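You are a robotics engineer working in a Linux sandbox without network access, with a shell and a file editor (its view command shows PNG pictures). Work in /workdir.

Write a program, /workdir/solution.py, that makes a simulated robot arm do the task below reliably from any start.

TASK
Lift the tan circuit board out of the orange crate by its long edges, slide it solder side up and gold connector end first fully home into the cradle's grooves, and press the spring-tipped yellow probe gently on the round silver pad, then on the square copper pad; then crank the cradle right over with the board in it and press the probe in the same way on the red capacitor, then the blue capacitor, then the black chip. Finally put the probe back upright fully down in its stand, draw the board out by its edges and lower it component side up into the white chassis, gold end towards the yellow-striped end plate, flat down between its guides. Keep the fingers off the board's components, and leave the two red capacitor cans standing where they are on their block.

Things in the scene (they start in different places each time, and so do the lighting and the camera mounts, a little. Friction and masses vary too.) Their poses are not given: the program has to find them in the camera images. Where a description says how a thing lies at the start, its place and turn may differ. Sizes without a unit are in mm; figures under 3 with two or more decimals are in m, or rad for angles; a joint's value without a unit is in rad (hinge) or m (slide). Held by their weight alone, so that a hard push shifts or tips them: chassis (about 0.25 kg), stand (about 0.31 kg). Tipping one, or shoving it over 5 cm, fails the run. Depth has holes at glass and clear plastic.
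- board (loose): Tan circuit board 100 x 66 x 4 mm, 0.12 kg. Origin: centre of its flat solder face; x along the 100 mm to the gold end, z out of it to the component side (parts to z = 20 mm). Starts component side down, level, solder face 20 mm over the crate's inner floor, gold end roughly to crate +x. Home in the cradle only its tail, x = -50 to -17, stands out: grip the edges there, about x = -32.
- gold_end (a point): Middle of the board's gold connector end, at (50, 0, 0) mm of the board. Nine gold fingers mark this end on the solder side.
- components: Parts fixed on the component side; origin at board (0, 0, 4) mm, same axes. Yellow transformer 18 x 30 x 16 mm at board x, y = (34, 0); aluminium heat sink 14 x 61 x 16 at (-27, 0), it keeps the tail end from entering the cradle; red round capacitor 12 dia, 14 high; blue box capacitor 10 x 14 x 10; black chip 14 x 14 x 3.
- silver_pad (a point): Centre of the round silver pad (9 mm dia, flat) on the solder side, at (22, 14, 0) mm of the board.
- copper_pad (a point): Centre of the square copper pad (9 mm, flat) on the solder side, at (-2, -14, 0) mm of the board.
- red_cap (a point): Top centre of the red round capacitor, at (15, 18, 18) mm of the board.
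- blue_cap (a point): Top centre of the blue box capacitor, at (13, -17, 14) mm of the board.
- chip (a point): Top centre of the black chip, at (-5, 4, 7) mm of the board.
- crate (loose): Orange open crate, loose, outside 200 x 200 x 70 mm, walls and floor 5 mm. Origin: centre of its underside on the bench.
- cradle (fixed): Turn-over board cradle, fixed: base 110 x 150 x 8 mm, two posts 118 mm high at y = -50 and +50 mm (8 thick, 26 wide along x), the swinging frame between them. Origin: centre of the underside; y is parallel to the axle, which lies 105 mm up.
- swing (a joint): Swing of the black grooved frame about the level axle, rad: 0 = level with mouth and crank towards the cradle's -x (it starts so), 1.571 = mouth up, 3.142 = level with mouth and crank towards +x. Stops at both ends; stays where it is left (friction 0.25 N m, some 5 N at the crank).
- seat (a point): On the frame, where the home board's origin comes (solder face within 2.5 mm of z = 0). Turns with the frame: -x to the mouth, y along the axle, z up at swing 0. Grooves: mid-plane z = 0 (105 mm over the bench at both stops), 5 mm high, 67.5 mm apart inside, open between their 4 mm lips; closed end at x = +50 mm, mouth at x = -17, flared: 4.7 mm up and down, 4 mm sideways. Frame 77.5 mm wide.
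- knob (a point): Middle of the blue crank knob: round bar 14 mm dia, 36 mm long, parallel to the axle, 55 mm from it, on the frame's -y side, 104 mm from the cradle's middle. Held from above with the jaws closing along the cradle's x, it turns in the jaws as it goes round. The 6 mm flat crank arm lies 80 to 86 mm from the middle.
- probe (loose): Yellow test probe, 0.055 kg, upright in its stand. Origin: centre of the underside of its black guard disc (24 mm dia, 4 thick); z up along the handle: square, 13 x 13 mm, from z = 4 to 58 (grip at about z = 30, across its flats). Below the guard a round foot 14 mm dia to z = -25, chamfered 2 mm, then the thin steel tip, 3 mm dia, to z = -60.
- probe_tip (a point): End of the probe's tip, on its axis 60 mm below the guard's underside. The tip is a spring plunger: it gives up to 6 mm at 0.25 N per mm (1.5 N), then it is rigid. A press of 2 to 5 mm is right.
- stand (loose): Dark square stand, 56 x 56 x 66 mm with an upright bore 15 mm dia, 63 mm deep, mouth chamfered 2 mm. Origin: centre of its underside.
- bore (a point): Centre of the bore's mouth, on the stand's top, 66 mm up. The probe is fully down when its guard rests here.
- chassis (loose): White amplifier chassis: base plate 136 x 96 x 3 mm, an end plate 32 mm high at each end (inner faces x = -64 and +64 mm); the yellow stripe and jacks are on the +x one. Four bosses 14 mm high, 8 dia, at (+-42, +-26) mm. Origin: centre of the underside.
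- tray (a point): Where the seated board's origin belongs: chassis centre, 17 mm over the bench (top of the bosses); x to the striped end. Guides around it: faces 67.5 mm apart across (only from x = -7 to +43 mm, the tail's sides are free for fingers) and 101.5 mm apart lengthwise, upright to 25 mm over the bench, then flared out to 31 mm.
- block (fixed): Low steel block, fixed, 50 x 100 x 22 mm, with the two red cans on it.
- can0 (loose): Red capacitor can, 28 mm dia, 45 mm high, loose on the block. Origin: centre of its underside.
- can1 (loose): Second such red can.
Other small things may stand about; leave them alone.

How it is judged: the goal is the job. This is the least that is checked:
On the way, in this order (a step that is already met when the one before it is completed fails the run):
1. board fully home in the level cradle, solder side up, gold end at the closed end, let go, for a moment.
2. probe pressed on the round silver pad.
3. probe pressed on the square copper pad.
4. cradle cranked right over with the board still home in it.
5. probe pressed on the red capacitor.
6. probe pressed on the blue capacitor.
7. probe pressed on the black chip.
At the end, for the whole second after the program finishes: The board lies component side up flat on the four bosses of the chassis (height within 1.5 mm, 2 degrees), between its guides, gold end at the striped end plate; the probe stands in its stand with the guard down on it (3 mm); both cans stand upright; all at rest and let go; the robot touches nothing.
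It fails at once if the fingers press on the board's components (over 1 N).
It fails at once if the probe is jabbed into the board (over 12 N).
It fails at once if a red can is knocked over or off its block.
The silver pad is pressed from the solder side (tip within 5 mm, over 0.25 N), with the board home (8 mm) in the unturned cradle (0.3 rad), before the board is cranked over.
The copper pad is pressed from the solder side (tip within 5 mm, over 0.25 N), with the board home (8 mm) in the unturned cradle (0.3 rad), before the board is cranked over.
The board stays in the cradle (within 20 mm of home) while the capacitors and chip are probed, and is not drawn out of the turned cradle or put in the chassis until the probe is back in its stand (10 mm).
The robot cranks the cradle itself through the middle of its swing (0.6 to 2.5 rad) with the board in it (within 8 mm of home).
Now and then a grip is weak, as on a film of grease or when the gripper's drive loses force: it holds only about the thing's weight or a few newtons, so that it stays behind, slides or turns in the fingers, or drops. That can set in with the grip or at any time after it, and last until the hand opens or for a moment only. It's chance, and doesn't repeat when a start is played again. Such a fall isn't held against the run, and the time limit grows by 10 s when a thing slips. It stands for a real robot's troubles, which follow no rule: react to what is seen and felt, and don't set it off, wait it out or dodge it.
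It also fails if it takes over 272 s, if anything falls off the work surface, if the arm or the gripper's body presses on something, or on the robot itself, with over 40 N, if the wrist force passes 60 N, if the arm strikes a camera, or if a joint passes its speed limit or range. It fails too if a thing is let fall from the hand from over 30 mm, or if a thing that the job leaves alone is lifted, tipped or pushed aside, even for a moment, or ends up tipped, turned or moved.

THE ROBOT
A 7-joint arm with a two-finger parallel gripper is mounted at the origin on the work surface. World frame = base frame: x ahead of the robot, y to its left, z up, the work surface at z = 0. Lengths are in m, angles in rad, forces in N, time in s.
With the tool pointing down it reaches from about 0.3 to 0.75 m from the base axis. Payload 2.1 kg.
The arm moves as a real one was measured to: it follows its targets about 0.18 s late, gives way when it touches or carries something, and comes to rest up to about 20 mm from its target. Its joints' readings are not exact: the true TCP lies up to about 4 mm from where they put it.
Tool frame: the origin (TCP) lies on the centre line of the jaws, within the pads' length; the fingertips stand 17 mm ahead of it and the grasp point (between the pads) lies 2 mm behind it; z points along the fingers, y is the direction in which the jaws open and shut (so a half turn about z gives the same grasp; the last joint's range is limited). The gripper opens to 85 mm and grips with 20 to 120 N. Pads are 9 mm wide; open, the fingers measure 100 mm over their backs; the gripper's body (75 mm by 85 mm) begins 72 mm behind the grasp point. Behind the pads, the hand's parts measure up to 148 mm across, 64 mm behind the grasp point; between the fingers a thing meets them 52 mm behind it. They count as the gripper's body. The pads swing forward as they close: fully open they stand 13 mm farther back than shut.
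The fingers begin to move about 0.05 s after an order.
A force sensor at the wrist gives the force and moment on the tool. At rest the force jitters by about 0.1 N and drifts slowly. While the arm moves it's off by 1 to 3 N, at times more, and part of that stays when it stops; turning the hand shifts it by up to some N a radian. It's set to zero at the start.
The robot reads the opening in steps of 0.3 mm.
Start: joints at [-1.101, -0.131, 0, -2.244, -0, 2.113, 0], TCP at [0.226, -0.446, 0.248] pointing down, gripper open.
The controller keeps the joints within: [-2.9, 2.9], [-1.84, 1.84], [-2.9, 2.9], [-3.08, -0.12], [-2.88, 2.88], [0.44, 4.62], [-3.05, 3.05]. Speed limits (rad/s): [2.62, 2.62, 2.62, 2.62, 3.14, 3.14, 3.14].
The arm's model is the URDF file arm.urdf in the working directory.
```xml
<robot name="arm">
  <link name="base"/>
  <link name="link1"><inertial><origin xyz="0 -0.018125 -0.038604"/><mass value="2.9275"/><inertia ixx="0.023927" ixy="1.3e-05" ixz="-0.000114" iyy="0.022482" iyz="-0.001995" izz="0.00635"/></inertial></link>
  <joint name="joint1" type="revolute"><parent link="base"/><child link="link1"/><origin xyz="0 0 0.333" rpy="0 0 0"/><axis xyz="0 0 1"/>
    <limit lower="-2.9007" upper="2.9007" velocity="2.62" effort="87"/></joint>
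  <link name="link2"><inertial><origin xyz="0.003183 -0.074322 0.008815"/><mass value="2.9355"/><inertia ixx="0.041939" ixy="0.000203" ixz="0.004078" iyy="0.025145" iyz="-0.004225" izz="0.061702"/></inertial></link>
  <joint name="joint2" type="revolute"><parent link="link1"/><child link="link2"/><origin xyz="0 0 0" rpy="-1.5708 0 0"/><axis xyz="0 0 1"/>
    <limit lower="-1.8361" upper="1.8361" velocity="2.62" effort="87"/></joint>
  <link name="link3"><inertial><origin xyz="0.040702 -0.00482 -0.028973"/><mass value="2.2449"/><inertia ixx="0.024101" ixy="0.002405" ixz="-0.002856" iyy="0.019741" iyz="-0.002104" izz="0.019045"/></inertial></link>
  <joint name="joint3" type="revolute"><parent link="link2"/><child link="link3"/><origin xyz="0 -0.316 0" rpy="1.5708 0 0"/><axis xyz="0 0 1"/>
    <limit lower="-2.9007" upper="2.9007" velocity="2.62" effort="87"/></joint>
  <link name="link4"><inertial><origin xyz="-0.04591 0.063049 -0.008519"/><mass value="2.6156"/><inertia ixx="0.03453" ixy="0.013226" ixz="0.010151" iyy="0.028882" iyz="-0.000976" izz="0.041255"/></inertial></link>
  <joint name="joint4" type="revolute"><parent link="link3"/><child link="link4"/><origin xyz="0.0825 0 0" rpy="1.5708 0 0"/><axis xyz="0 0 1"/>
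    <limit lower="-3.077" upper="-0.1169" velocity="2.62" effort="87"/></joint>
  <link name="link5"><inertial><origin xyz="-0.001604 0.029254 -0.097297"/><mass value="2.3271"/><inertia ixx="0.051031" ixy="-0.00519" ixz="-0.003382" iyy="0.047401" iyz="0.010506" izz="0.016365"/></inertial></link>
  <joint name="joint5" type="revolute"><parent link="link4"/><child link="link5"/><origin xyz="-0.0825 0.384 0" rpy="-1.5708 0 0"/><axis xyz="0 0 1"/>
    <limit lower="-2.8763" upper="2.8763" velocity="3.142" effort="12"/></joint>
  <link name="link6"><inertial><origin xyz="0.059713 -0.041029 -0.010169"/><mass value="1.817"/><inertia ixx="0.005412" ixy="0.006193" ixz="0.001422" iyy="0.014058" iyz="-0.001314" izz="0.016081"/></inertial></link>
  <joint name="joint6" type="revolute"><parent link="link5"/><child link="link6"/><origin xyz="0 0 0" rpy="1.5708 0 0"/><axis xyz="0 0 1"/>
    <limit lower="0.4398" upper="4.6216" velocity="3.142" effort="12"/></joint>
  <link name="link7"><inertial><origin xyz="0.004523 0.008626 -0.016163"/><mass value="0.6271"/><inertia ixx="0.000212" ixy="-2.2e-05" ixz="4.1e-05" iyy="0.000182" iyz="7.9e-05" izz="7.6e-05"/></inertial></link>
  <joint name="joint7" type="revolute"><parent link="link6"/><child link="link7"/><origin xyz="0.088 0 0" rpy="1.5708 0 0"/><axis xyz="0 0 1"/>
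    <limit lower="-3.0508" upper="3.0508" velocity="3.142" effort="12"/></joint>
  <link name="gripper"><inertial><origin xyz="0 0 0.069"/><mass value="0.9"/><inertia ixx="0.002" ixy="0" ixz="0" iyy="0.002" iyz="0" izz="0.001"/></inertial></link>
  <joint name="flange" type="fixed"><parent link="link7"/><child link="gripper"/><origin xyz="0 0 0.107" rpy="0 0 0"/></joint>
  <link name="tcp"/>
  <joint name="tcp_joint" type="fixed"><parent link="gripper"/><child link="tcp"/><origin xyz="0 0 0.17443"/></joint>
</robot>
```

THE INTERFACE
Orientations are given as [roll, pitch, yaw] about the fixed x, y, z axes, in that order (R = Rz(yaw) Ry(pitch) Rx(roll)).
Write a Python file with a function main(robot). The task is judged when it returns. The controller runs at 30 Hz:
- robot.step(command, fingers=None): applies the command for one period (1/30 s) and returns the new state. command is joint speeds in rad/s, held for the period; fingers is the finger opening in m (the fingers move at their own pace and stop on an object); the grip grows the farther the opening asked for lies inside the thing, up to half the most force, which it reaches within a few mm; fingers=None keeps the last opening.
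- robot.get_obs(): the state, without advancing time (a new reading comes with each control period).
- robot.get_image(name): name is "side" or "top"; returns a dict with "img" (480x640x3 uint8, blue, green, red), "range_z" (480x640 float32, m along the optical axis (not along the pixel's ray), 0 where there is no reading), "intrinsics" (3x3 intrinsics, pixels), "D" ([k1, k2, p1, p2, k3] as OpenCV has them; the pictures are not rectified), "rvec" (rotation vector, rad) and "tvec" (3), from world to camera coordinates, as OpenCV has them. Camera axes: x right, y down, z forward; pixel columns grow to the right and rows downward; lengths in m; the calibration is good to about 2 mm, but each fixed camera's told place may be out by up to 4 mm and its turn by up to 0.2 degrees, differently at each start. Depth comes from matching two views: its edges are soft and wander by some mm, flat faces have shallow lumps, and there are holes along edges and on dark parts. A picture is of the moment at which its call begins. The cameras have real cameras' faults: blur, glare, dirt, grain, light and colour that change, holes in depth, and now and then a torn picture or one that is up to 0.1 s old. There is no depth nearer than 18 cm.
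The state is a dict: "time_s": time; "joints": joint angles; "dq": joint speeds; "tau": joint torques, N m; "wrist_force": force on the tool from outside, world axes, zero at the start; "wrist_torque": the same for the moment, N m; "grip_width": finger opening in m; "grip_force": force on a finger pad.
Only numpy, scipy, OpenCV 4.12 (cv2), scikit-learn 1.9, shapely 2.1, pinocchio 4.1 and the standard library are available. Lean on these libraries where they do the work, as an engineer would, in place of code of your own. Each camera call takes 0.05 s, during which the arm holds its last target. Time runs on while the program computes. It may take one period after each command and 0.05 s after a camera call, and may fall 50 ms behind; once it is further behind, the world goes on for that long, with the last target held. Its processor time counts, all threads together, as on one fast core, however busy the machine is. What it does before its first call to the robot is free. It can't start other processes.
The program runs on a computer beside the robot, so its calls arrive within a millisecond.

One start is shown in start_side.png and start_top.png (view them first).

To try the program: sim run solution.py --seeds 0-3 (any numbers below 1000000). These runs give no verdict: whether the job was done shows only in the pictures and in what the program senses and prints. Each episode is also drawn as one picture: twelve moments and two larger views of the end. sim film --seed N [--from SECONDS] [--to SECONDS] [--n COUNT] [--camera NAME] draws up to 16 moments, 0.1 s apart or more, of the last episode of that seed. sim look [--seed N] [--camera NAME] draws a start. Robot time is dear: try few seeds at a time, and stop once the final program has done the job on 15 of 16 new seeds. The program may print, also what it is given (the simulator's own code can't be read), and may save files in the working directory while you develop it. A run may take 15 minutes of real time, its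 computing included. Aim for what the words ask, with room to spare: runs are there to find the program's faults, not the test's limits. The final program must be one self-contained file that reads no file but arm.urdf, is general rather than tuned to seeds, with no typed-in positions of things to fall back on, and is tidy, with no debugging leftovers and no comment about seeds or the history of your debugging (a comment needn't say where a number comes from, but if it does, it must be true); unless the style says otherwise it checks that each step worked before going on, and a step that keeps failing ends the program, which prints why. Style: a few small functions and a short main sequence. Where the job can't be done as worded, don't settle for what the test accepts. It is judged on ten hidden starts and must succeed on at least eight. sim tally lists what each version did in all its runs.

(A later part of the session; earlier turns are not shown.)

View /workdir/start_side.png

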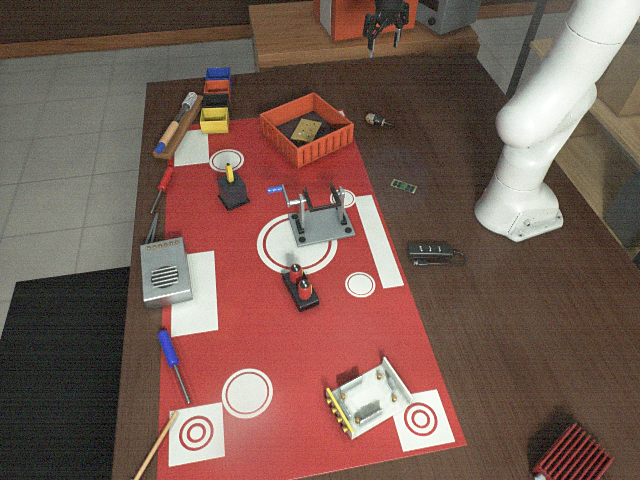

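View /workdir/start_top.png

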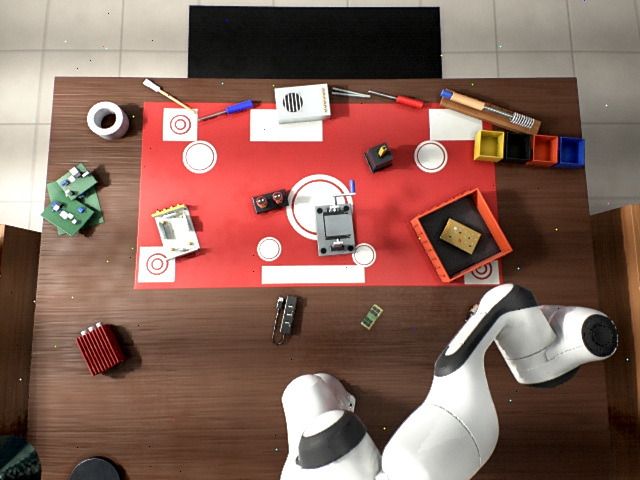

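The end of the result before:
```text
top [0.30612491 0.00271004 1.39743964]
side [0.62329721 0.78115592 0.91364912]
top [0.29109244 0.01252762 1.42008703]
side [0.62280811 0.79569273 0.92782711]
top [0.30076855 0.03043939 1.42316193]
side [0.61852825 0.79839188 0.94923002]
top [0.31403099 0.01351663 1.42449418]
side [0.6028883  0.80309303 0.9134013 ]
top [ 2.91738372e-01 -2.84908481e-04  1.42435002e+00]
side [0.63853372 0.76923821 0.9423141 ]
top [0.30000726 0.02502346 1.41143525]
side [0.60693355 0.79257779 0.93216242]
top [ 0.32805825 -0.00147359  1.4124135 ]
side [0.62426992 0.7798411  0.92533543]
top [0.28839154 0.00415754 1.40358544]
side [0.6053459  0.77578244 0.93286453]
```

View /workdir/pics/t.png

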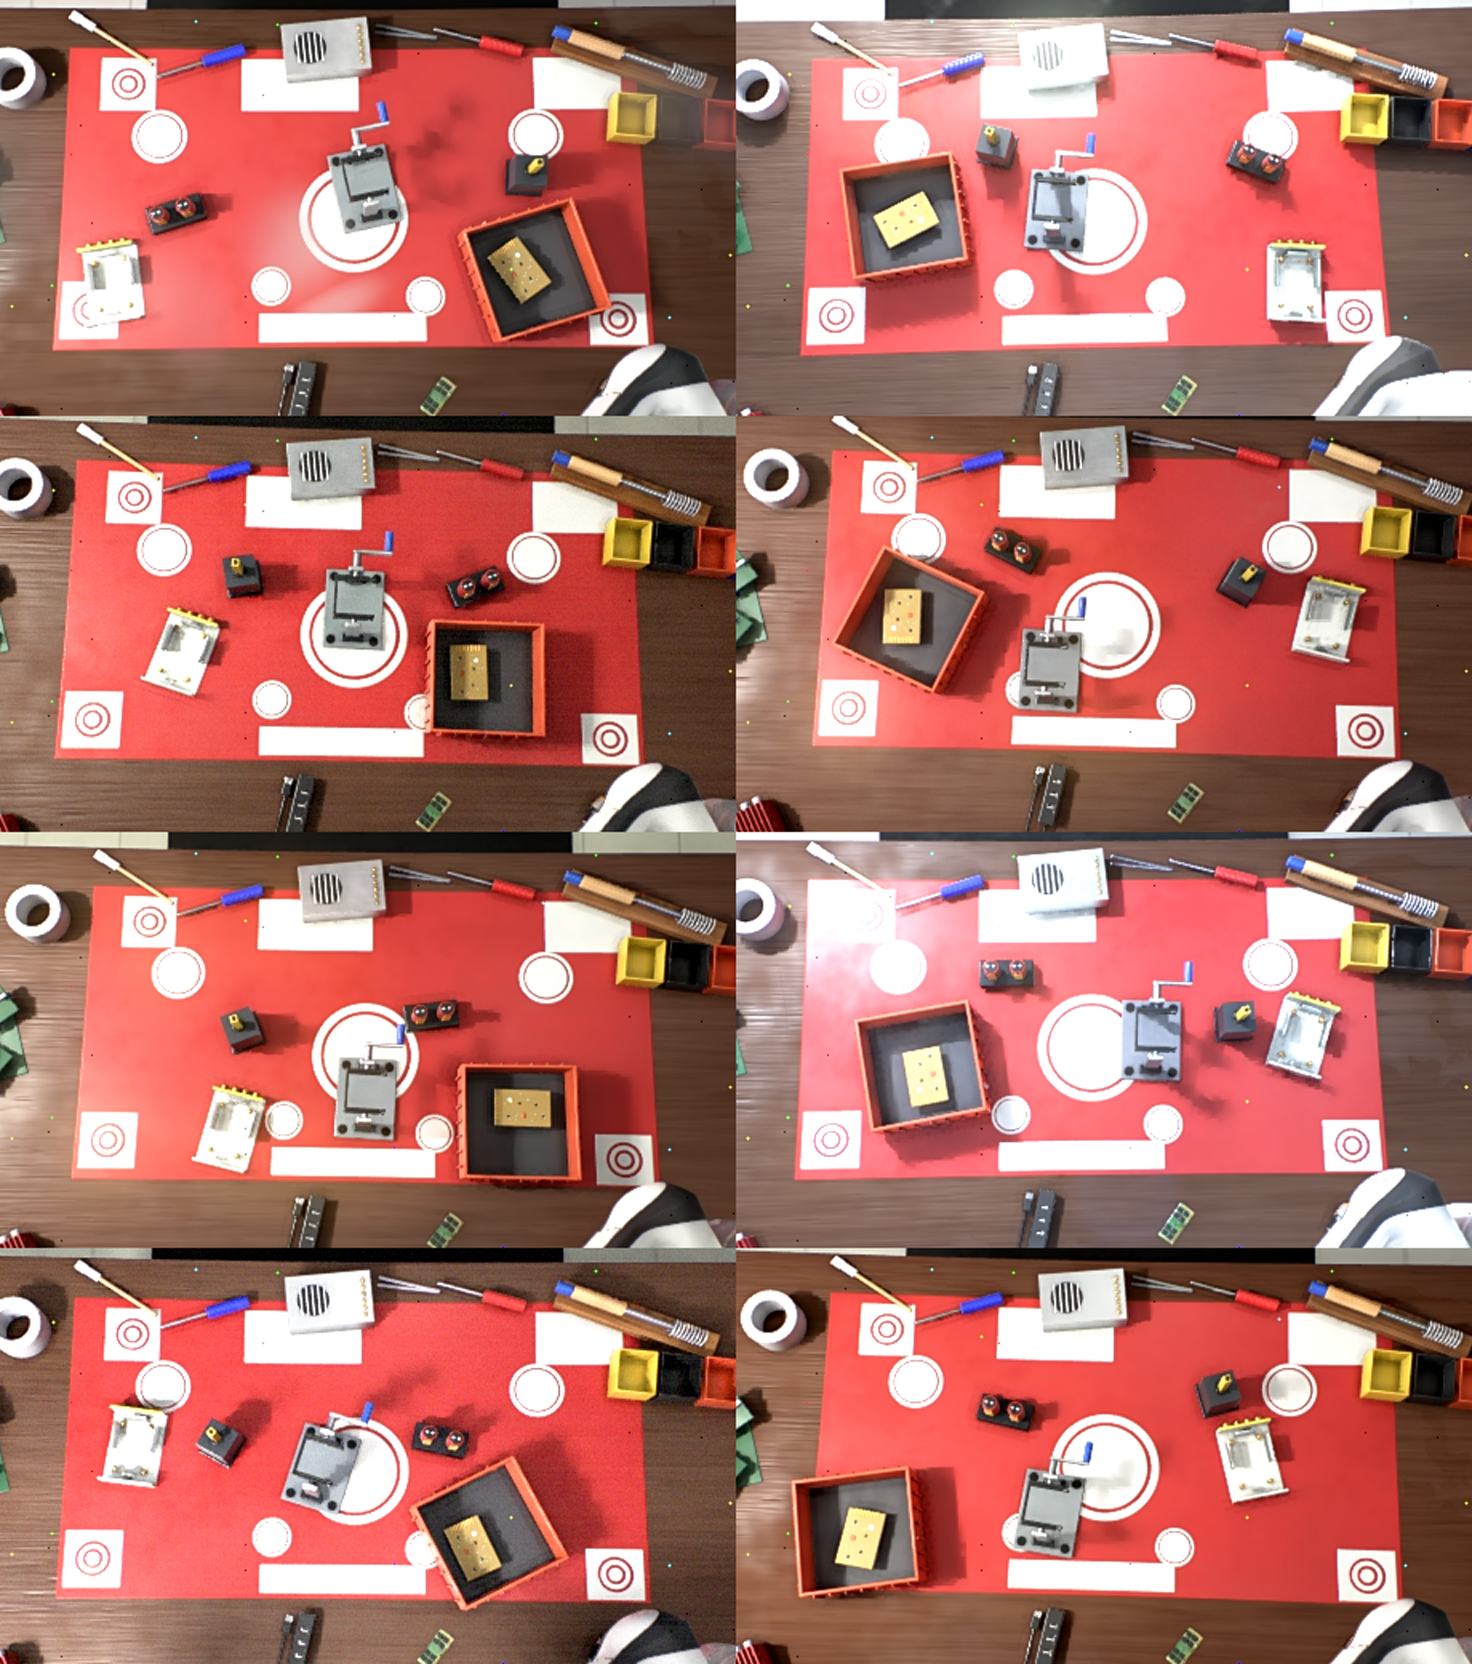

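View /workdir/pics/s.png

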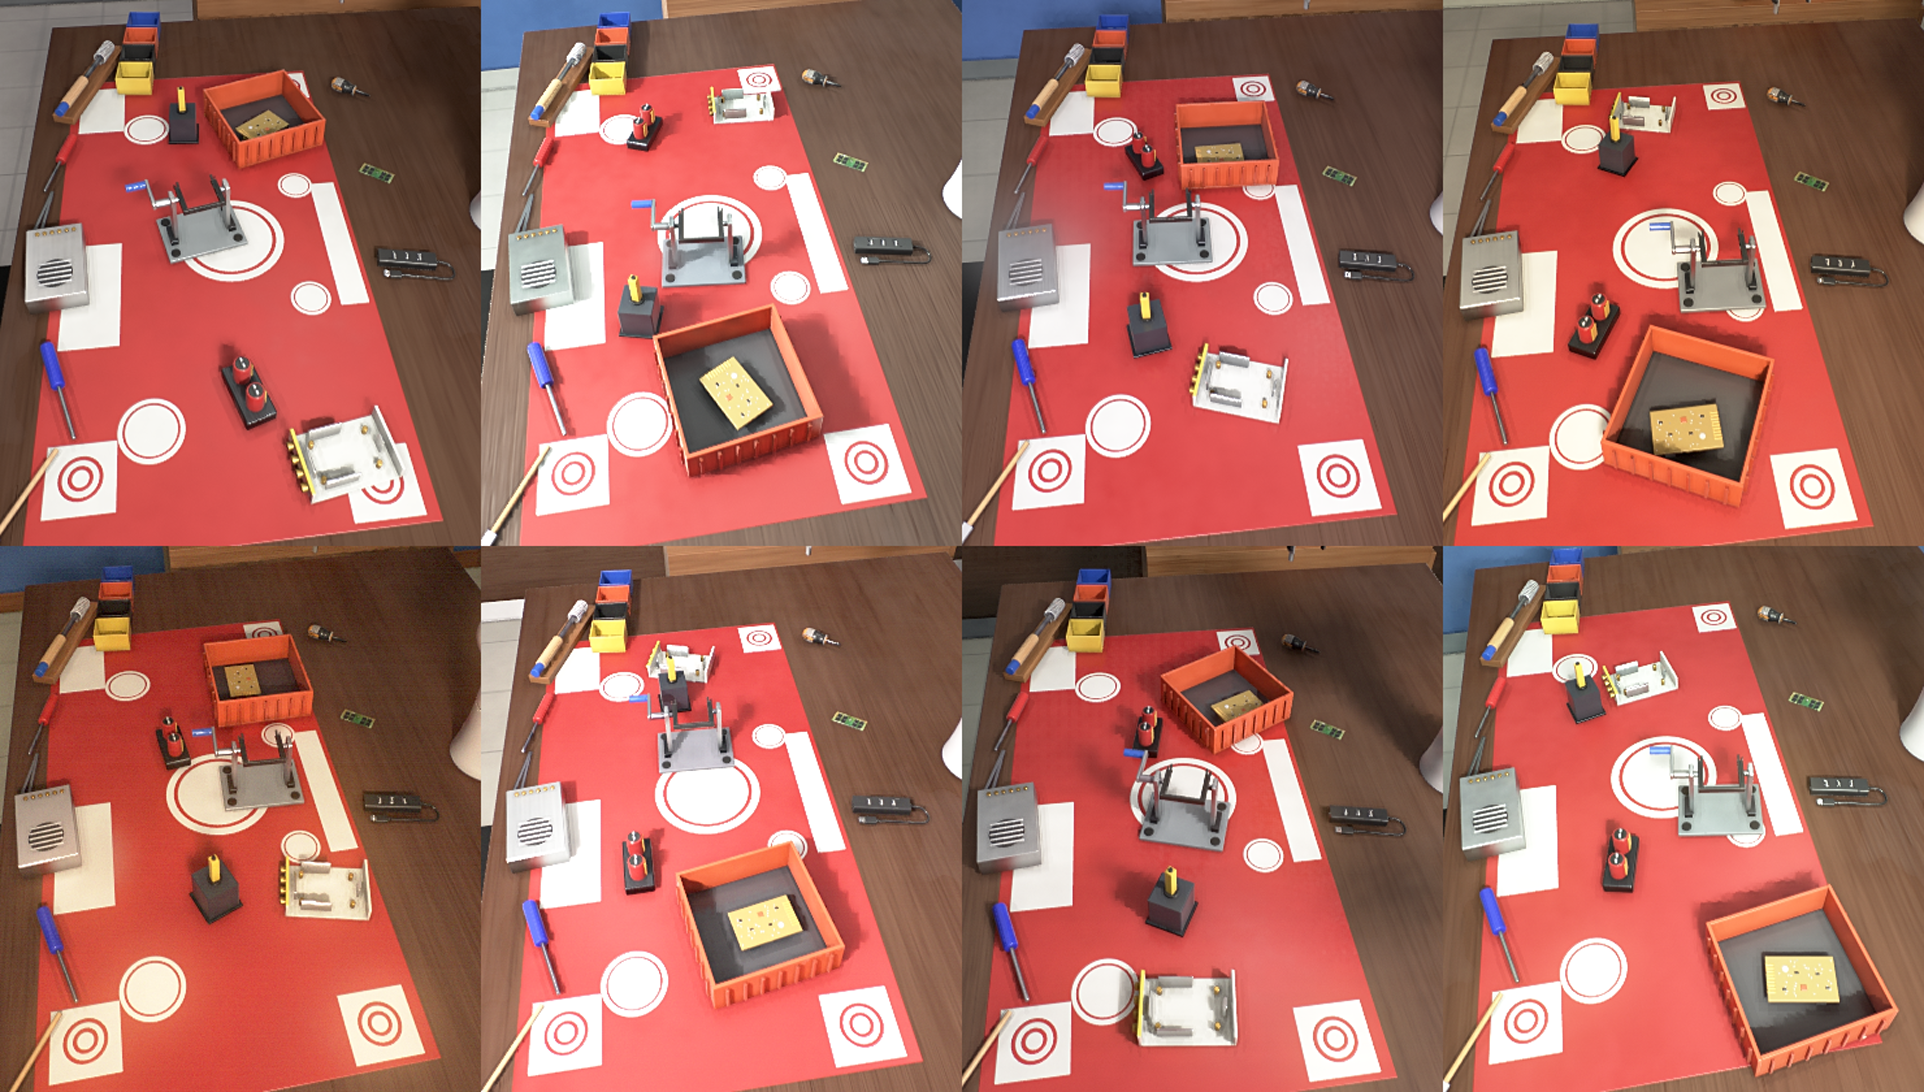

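```bash
cd /workdir; cat > dev/v2.py <<'E'
import numpy as np,pickle,cv2,sys,warnings
warnings.simplefilter('ignore')
def load(i,n):
    d=pickle.load(open(f'data/s{i}.pkl','rb'))[n]
    img=np.median([x['img'] for x in d],0).astype(np.uint8)
    z=np.array([x['range_z'] for x in d]); z[z==0]=np.nan
    return d[0],img,np.nanmedian(z,0),z
def cloud(c,z):
    u,v=np.meshgrid(np.arange(640.),np.arange(480.))
    xy=cv2.undistortPoints(np.dstack([u,v]).reshape(-1,1,2),c['intrinsics'],c['D']).reshape(480,640,2)
    P=np.dstack([xy*z[...,None],z])
    R=cv2.Rodrigues(c['rvec'])[0]
    return (P-c['tvec'])@R
if __name__=='__main__':
  rows=[]
  for n,sl in (('top',np.s_[130:300,130:530]),('side',np.s_[100:470,170:480])):
    c,img,z,zs=load(2,n)
    P=cloud(c,z); h=P[...,2]
    P1=cloud(c,zs[0])[...,2]
    f=lambda h:cv2.applyColorMap(np.clip((np.nan_to_num(h,nan=-1)+.01)/.14*255,0,255).astype(np.uint8),cv2.COLORMAP_TURBO)[sl]
    print(n,np.nanmedian(np.nanstd(zs,0)[sl]),np.nanpercentile(h[sl],[5,16,50]))
    if n=='top': cv2.imwrite('pics/t.png',cv2.resize(np.vstack([img[sl],f(h),f(P1)]),None,fx=3.5,fy=3.5,interpolation=cv2.INTER_CUBIC))
    else: cv2.imwrite('pics/s.png',cv2.resize(np.hstack([img[sl],f(h)]),None,fx=3,fy=3,interpolation=cv2.INTER_CUBIC))
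E
python3 dev/v2.py
```

View /workdir/pics/t.png

View /workdir/pics/s.png

```text
top 0.0033110264 [-1.75761945e-03 -9.70034835e-05  2.61852591e-03]
side 0.002564868 [-0.00684051 -0.00496751 -0.00237379]
```

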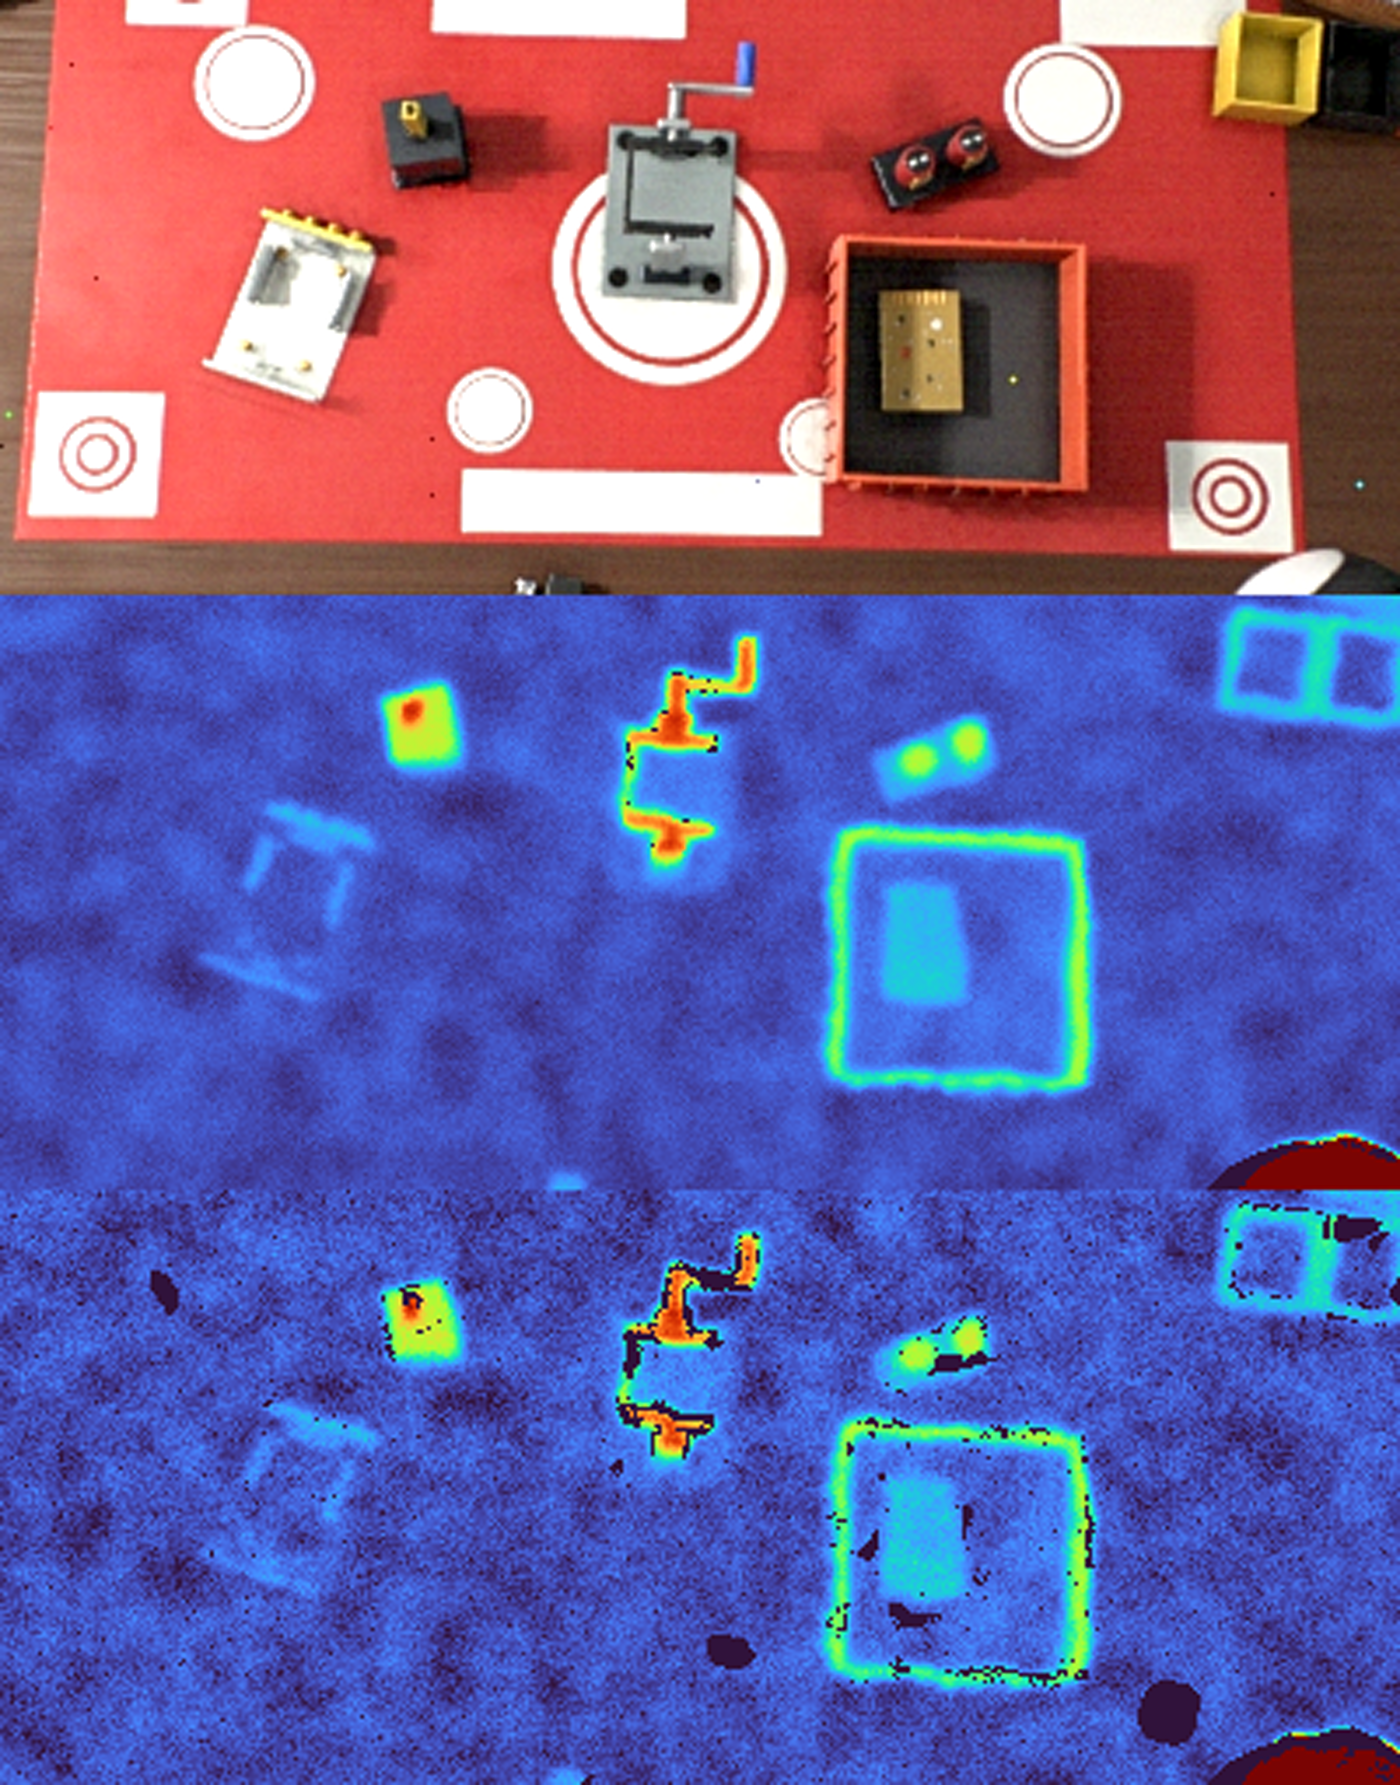

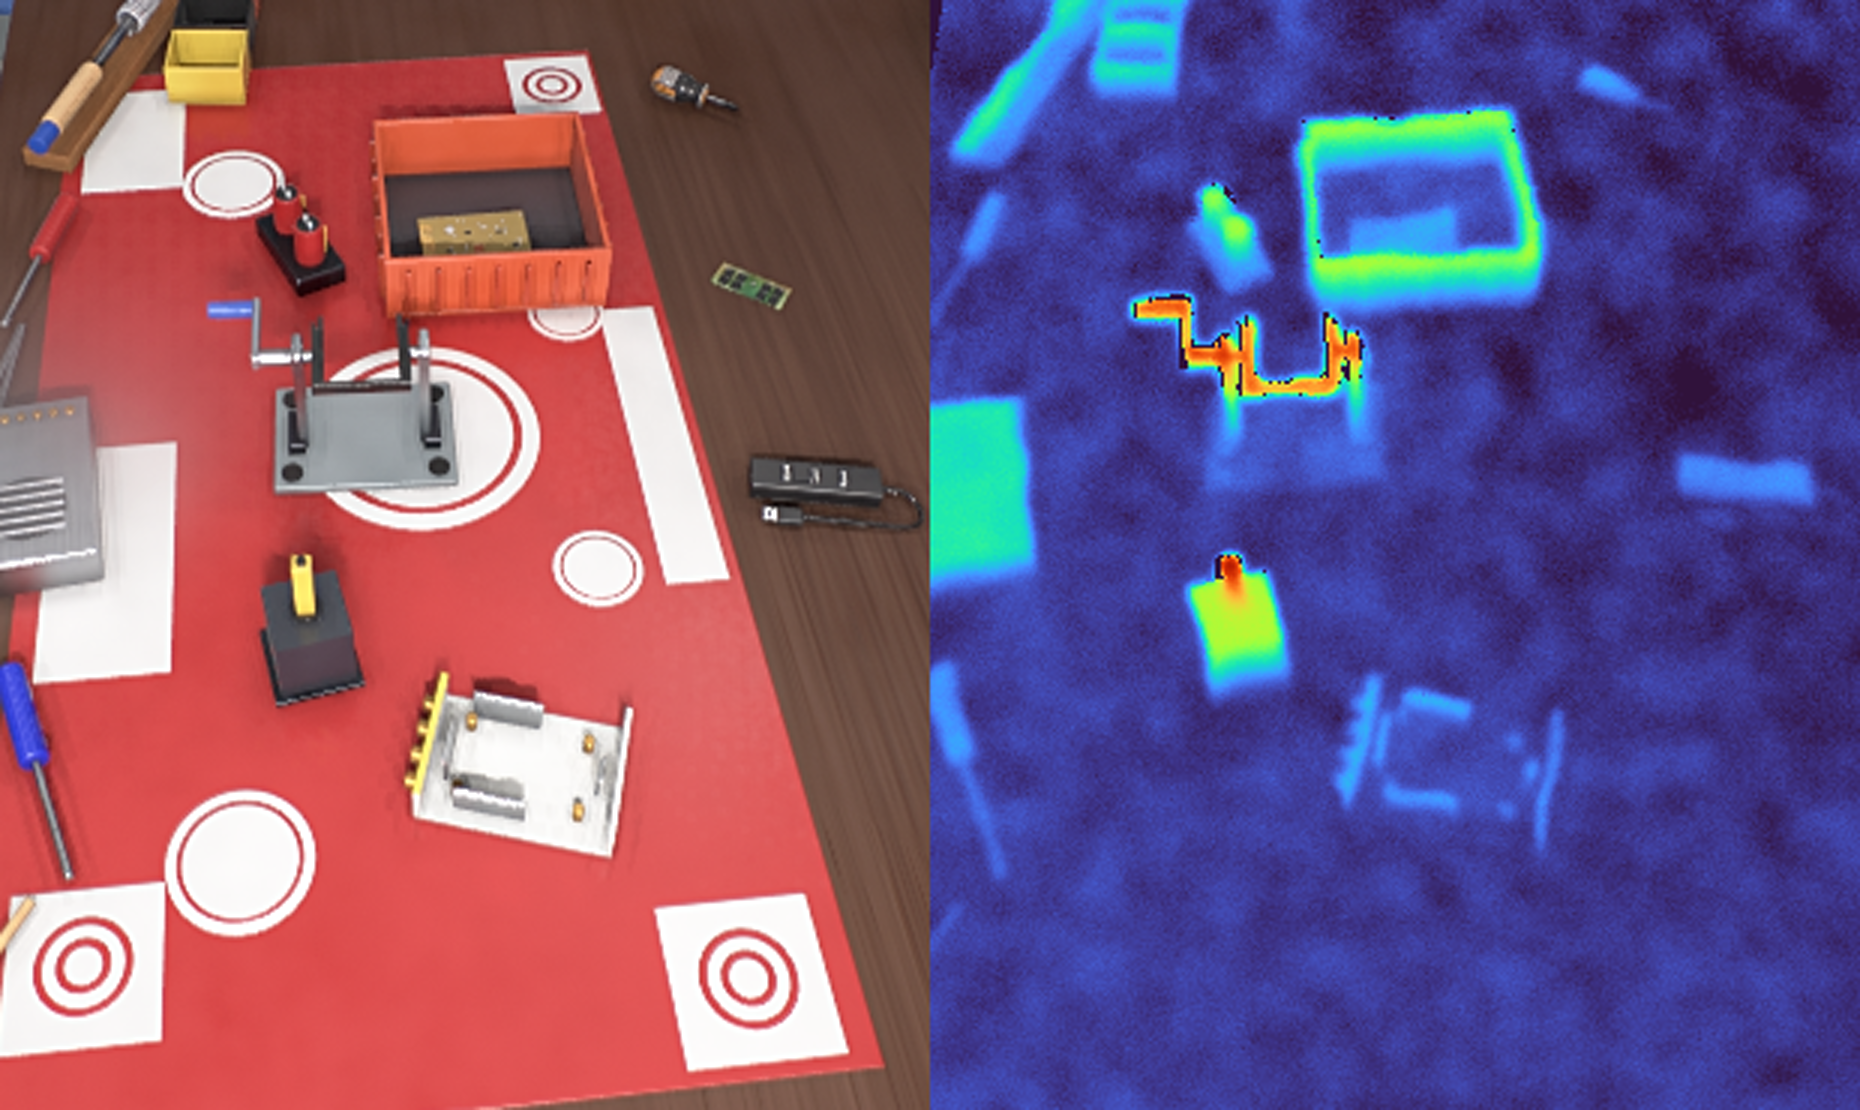

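```bash
cd /workdir; cat > dev/v3.py <<'E'
import sys; sys.path.insert(0,'dev')
from v2 import *
def crop(i,n,u,v,r=45,k=5):
    c,img,z,zs=load(i,n); img=np.mean([x['img'] for x in pickle.load(open(f'data/s{i}.pkl','rb'))[n]],0).astype(np.uint8)
    return cv2.resize(img[v-r:v+r,u-r:u+r],None,fx=k,fy=k,interpolation=cv2.INTER_CUBIC)
a=np.hstack([crop(2,'top',325,185),crop(2,'top',215,215),crop(2,'top',395,230),crop(2,'top',250,170)])
b=np.hstack([crop(2,'side',285,230),crop(2,'side',345,355),crop(1,'side',325,365),crop(2,'side',272,310)])
c=np.hstack([crop(5,'top',360,195),crop(5,'top',455,205),crop(5,'top',215,220),crop(1,'top',205,205)])
cv2.imwrite('pics/t.png',np.vstack([a,b,c]))
E
python3 dev/v3.py
```

View /workdir/pics/t.png

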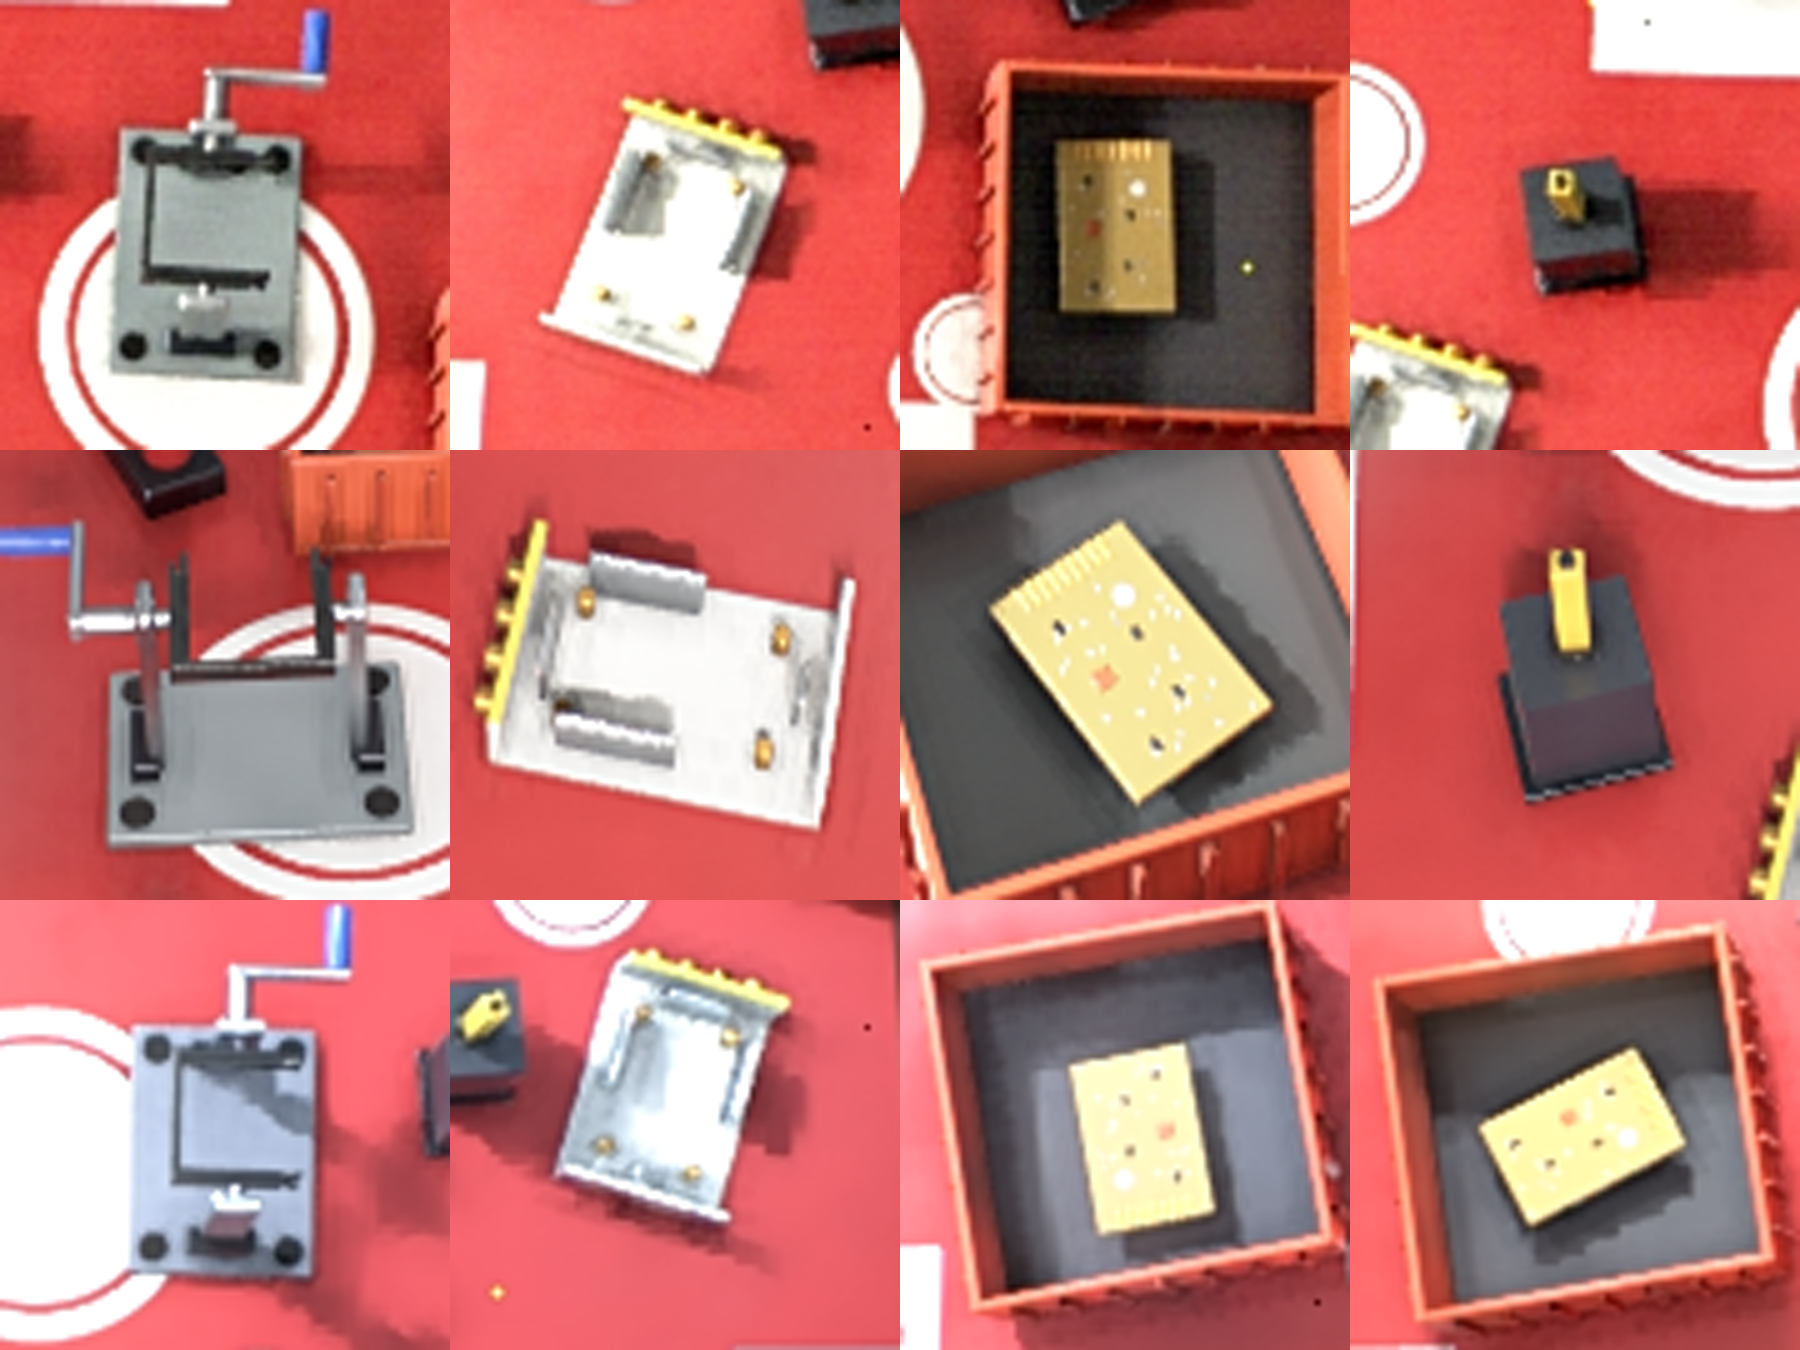

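```bash
cd /workdir; cat > dev/arm0.py <<'E'
import numpy as np, pickle, pinocchio as pin
M=pin.buildModelFromUrdf('arm.urdf'); D=M.createData(); F=M.getFrameId('tcp')
def fk(q):
    pin.framesForwardKinematics(M,D,q); T=D.oMf[F]; return T.translation.copy(),T.rotation.copy()
def down(y): return pin.rpy.rpyToMatrix(np.pi,0,y)
def ik(q,p,R):
    q=q.copy()
    for i in range(20):
        p0,R0=fk(q); e=np.r_[p-p0,pin.log3(R@R0.T)]
        if abs(e).max()<1e-6: break
        J=pin.computeFrameJacobian(M,D,q,F,pin.LOCAL_WORLD_ALIGNED); J[:,2]=0
        q+=np.linalg.lstsq(J,e,rcond=None)[0]
    return q
def main(robot):
    o=robot.get_obs(); S={'q':o['joints'].copy()}; log=[]; imgs=[]
    def st(q,f=None):
        o=robot.step((q-S['q'])*30,f); S['q']=q
        log.append(np.r_[o['time_s'],q,o['joints'],o['wrist_force'],o['wrist_torque'],o['tau'],o['grip_width'],o['grip_force']])
    def mv(p,y,T,hold=1.0,lin=False,f=None):
        p0,R0=fk(S['q']); w=pin.log3(down(y)@R0.T); n=int(T*30)
        for i in range(1,n+1):
            s=i/n
            if not lin: s=s**3*(10-15*s+6*s*s)
            st(ik(S['q'],p0+(np.array(p)-p0)*s,pin.exp3(w*s)@R0),f)
        for i in range(int(hold*30)): st(S['q'],f)
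    def snap(): imgs.append((robot.get_obs(),[[robot.get_image(n) for i in range(4)] for n in('side','top')]))
    print(pin.rpy.matrixToRpy(fk(S['q'])[1]))
    mv([.45,-.3,.25],-1,2); snap()
    mv([.45,-.05,.2],0,2); snap()
    mv([.45,-.05,.18],0,4,lin=True)
    mv([.45,-.05,.20],0,2,lin=True)
    mv([.47,-.05,.20],0,2,lin=True)
    mv([.45,-.05,.20],0,2,lin=True)
    mv([.45,-.03,.20],0,2,lin=True)
    mv([.45,-.05,.20],0,2,lin=True,f=0.0);snap()
    mv([.45,.3,.2],0.0,2,f=0.04); snap()
    mv([.45,.3,.2],1.57,1.5,f=0.085); snap()
    pickle.dump((np.array(log),imgs),open('data/arm0.pkl','wb'))
E
sim run dev/arm0.py --seeds 2
cat > dev/plot.py <<'E'
import numpy as np,cv2
def plot(t,panels,fn='pics/p.png',W=1700,H=230):
    out=[]
    cols=[(0,0,220),(0,150,0),(220,0,0),(0,160,220),(200,0,200),(160,160,0),(0,0,0)]
    for name,Y in panels:
        Y=np.asarray(Y,float).reshape(len(t),-1); im=np.full((H,W,3),255,np.uint8)
        lo,hi=np.nanmin(Y),np.nanmax(Y)+1e-9
        X=70+(t-t[0])/(t[-1]-t[0])*(W-80); f=lambda y:H-15-(y-lo)/(hi-lo)*(H-30)
        for v in np.linspace(lo,hi,5):
            cv2.line(im,(70,int(f(v))),(W,int(f(v))),(225,)*3); cv2.putText(im,'%.4g'%v,(0,int(f(v))+4),0,.42,(0,0,0))
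        stp=max(1,int((t[-1]-t[0])/25))
        for s in range(int(t[0])+1,int(t[-1])+1,stp):
            x=int(70+(s-t[0])/(t[-1]-t[0])*(W-80)); cv2.line(im,(x,0),(x,H),(225,)*3); cv2.putText(im,str(s),(x,H-2),0,.4,(0,0,0))
        for k in range(Y.shape[1]): cv2.polylines(im,[np.c_[X,f(Y[:,k])].astype(np.int32)],False,cols[k%7],1,cv2.LINE_AA)
        cv2.putText(im,name,(80,14),0,.5,(0,0,0)); out.append(im)
    cv2.imwrite(fn,np.vstack(out))
E
cat > dev/a1.py <<'E'
import sys; sys.path.insert(0,'dev')
from arm0 import *; from plot import *
L,imgs=pickle.load(open('data/arm0.pkl','rb'))
t=L[:,0]; pt=np.array([fk(q)[0] for q in L[:,1:8]]); pm=np.array([fk(q)[0] for q in L[:,8:15]])
m=(t>6)&(t<27)
plot(t,[('pos err mm',np.clip((pm-pt)*1e3,-20,20)),('q err mrad',np.clip((L[:,8:15]-L[:,1:8])*1e3,-30,30)),('meas',np.clip(pm-[.45,-.05,.2],-.03,.03)*1e3),('F',L[:,15:18]),('M',L[:,18:21]),('grip',L[:,28])])
cv2.imwrite('pics/t.png',np.vstack([np.hstack([np.mean([x['img'] for x in im[1][k]],0).astype(np.uint8) for im in imgs[s]]) for s in (slice(0,3),slice(2,5)) for k in (0,1)]))
E
python3 dev/a1.py
```

View /workdir/pics/p.png

View /workdir/pics/t.png

```text
seed 2: stopped at 33.50 s: the program stopped with an error, or used up its computing time (33.5 s)
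  peaks (forces smoothed over 0.04 s; joint_speed as a share of its limit): {'wrist_N': 1.05, 'joint_speed': 0.6}
  printed:
    Traceback (most recent call last):
      File "/workdir/dev/arm0.py", line 38, in main
        pickle.dump((np.array(log),imgs),open('data/arm0.pkl','wb'))
        ~~~~~~~~~~~^^^^^^^^^^^^^^^^^^^^^^^^^^^^^^^^^^^^^^^^^^^^^^^^^
    OSError: [Errno 27] File too large
    [ 3.14157696e+00  2.34968754e-03 -1.10092699e+00]
seed 2 drawn, picture: /workdir/pics/film_9_2.png
1 run
Traceback (most recent call last):
  File "/workdir/dev/a1.py", line 3, in <module>
    L,imgs=pickle.load(open('data/arm0.pkl','rb'))
           ~~~~~~~~~~~^^^^^^^^^^^^^^^^^^^^^^^^^^^^
_pickle.UnpicklingError: pickle data was truncated
```

```text
The path /workdir/pics/p.png does not exist. Please provide a valid path.
```

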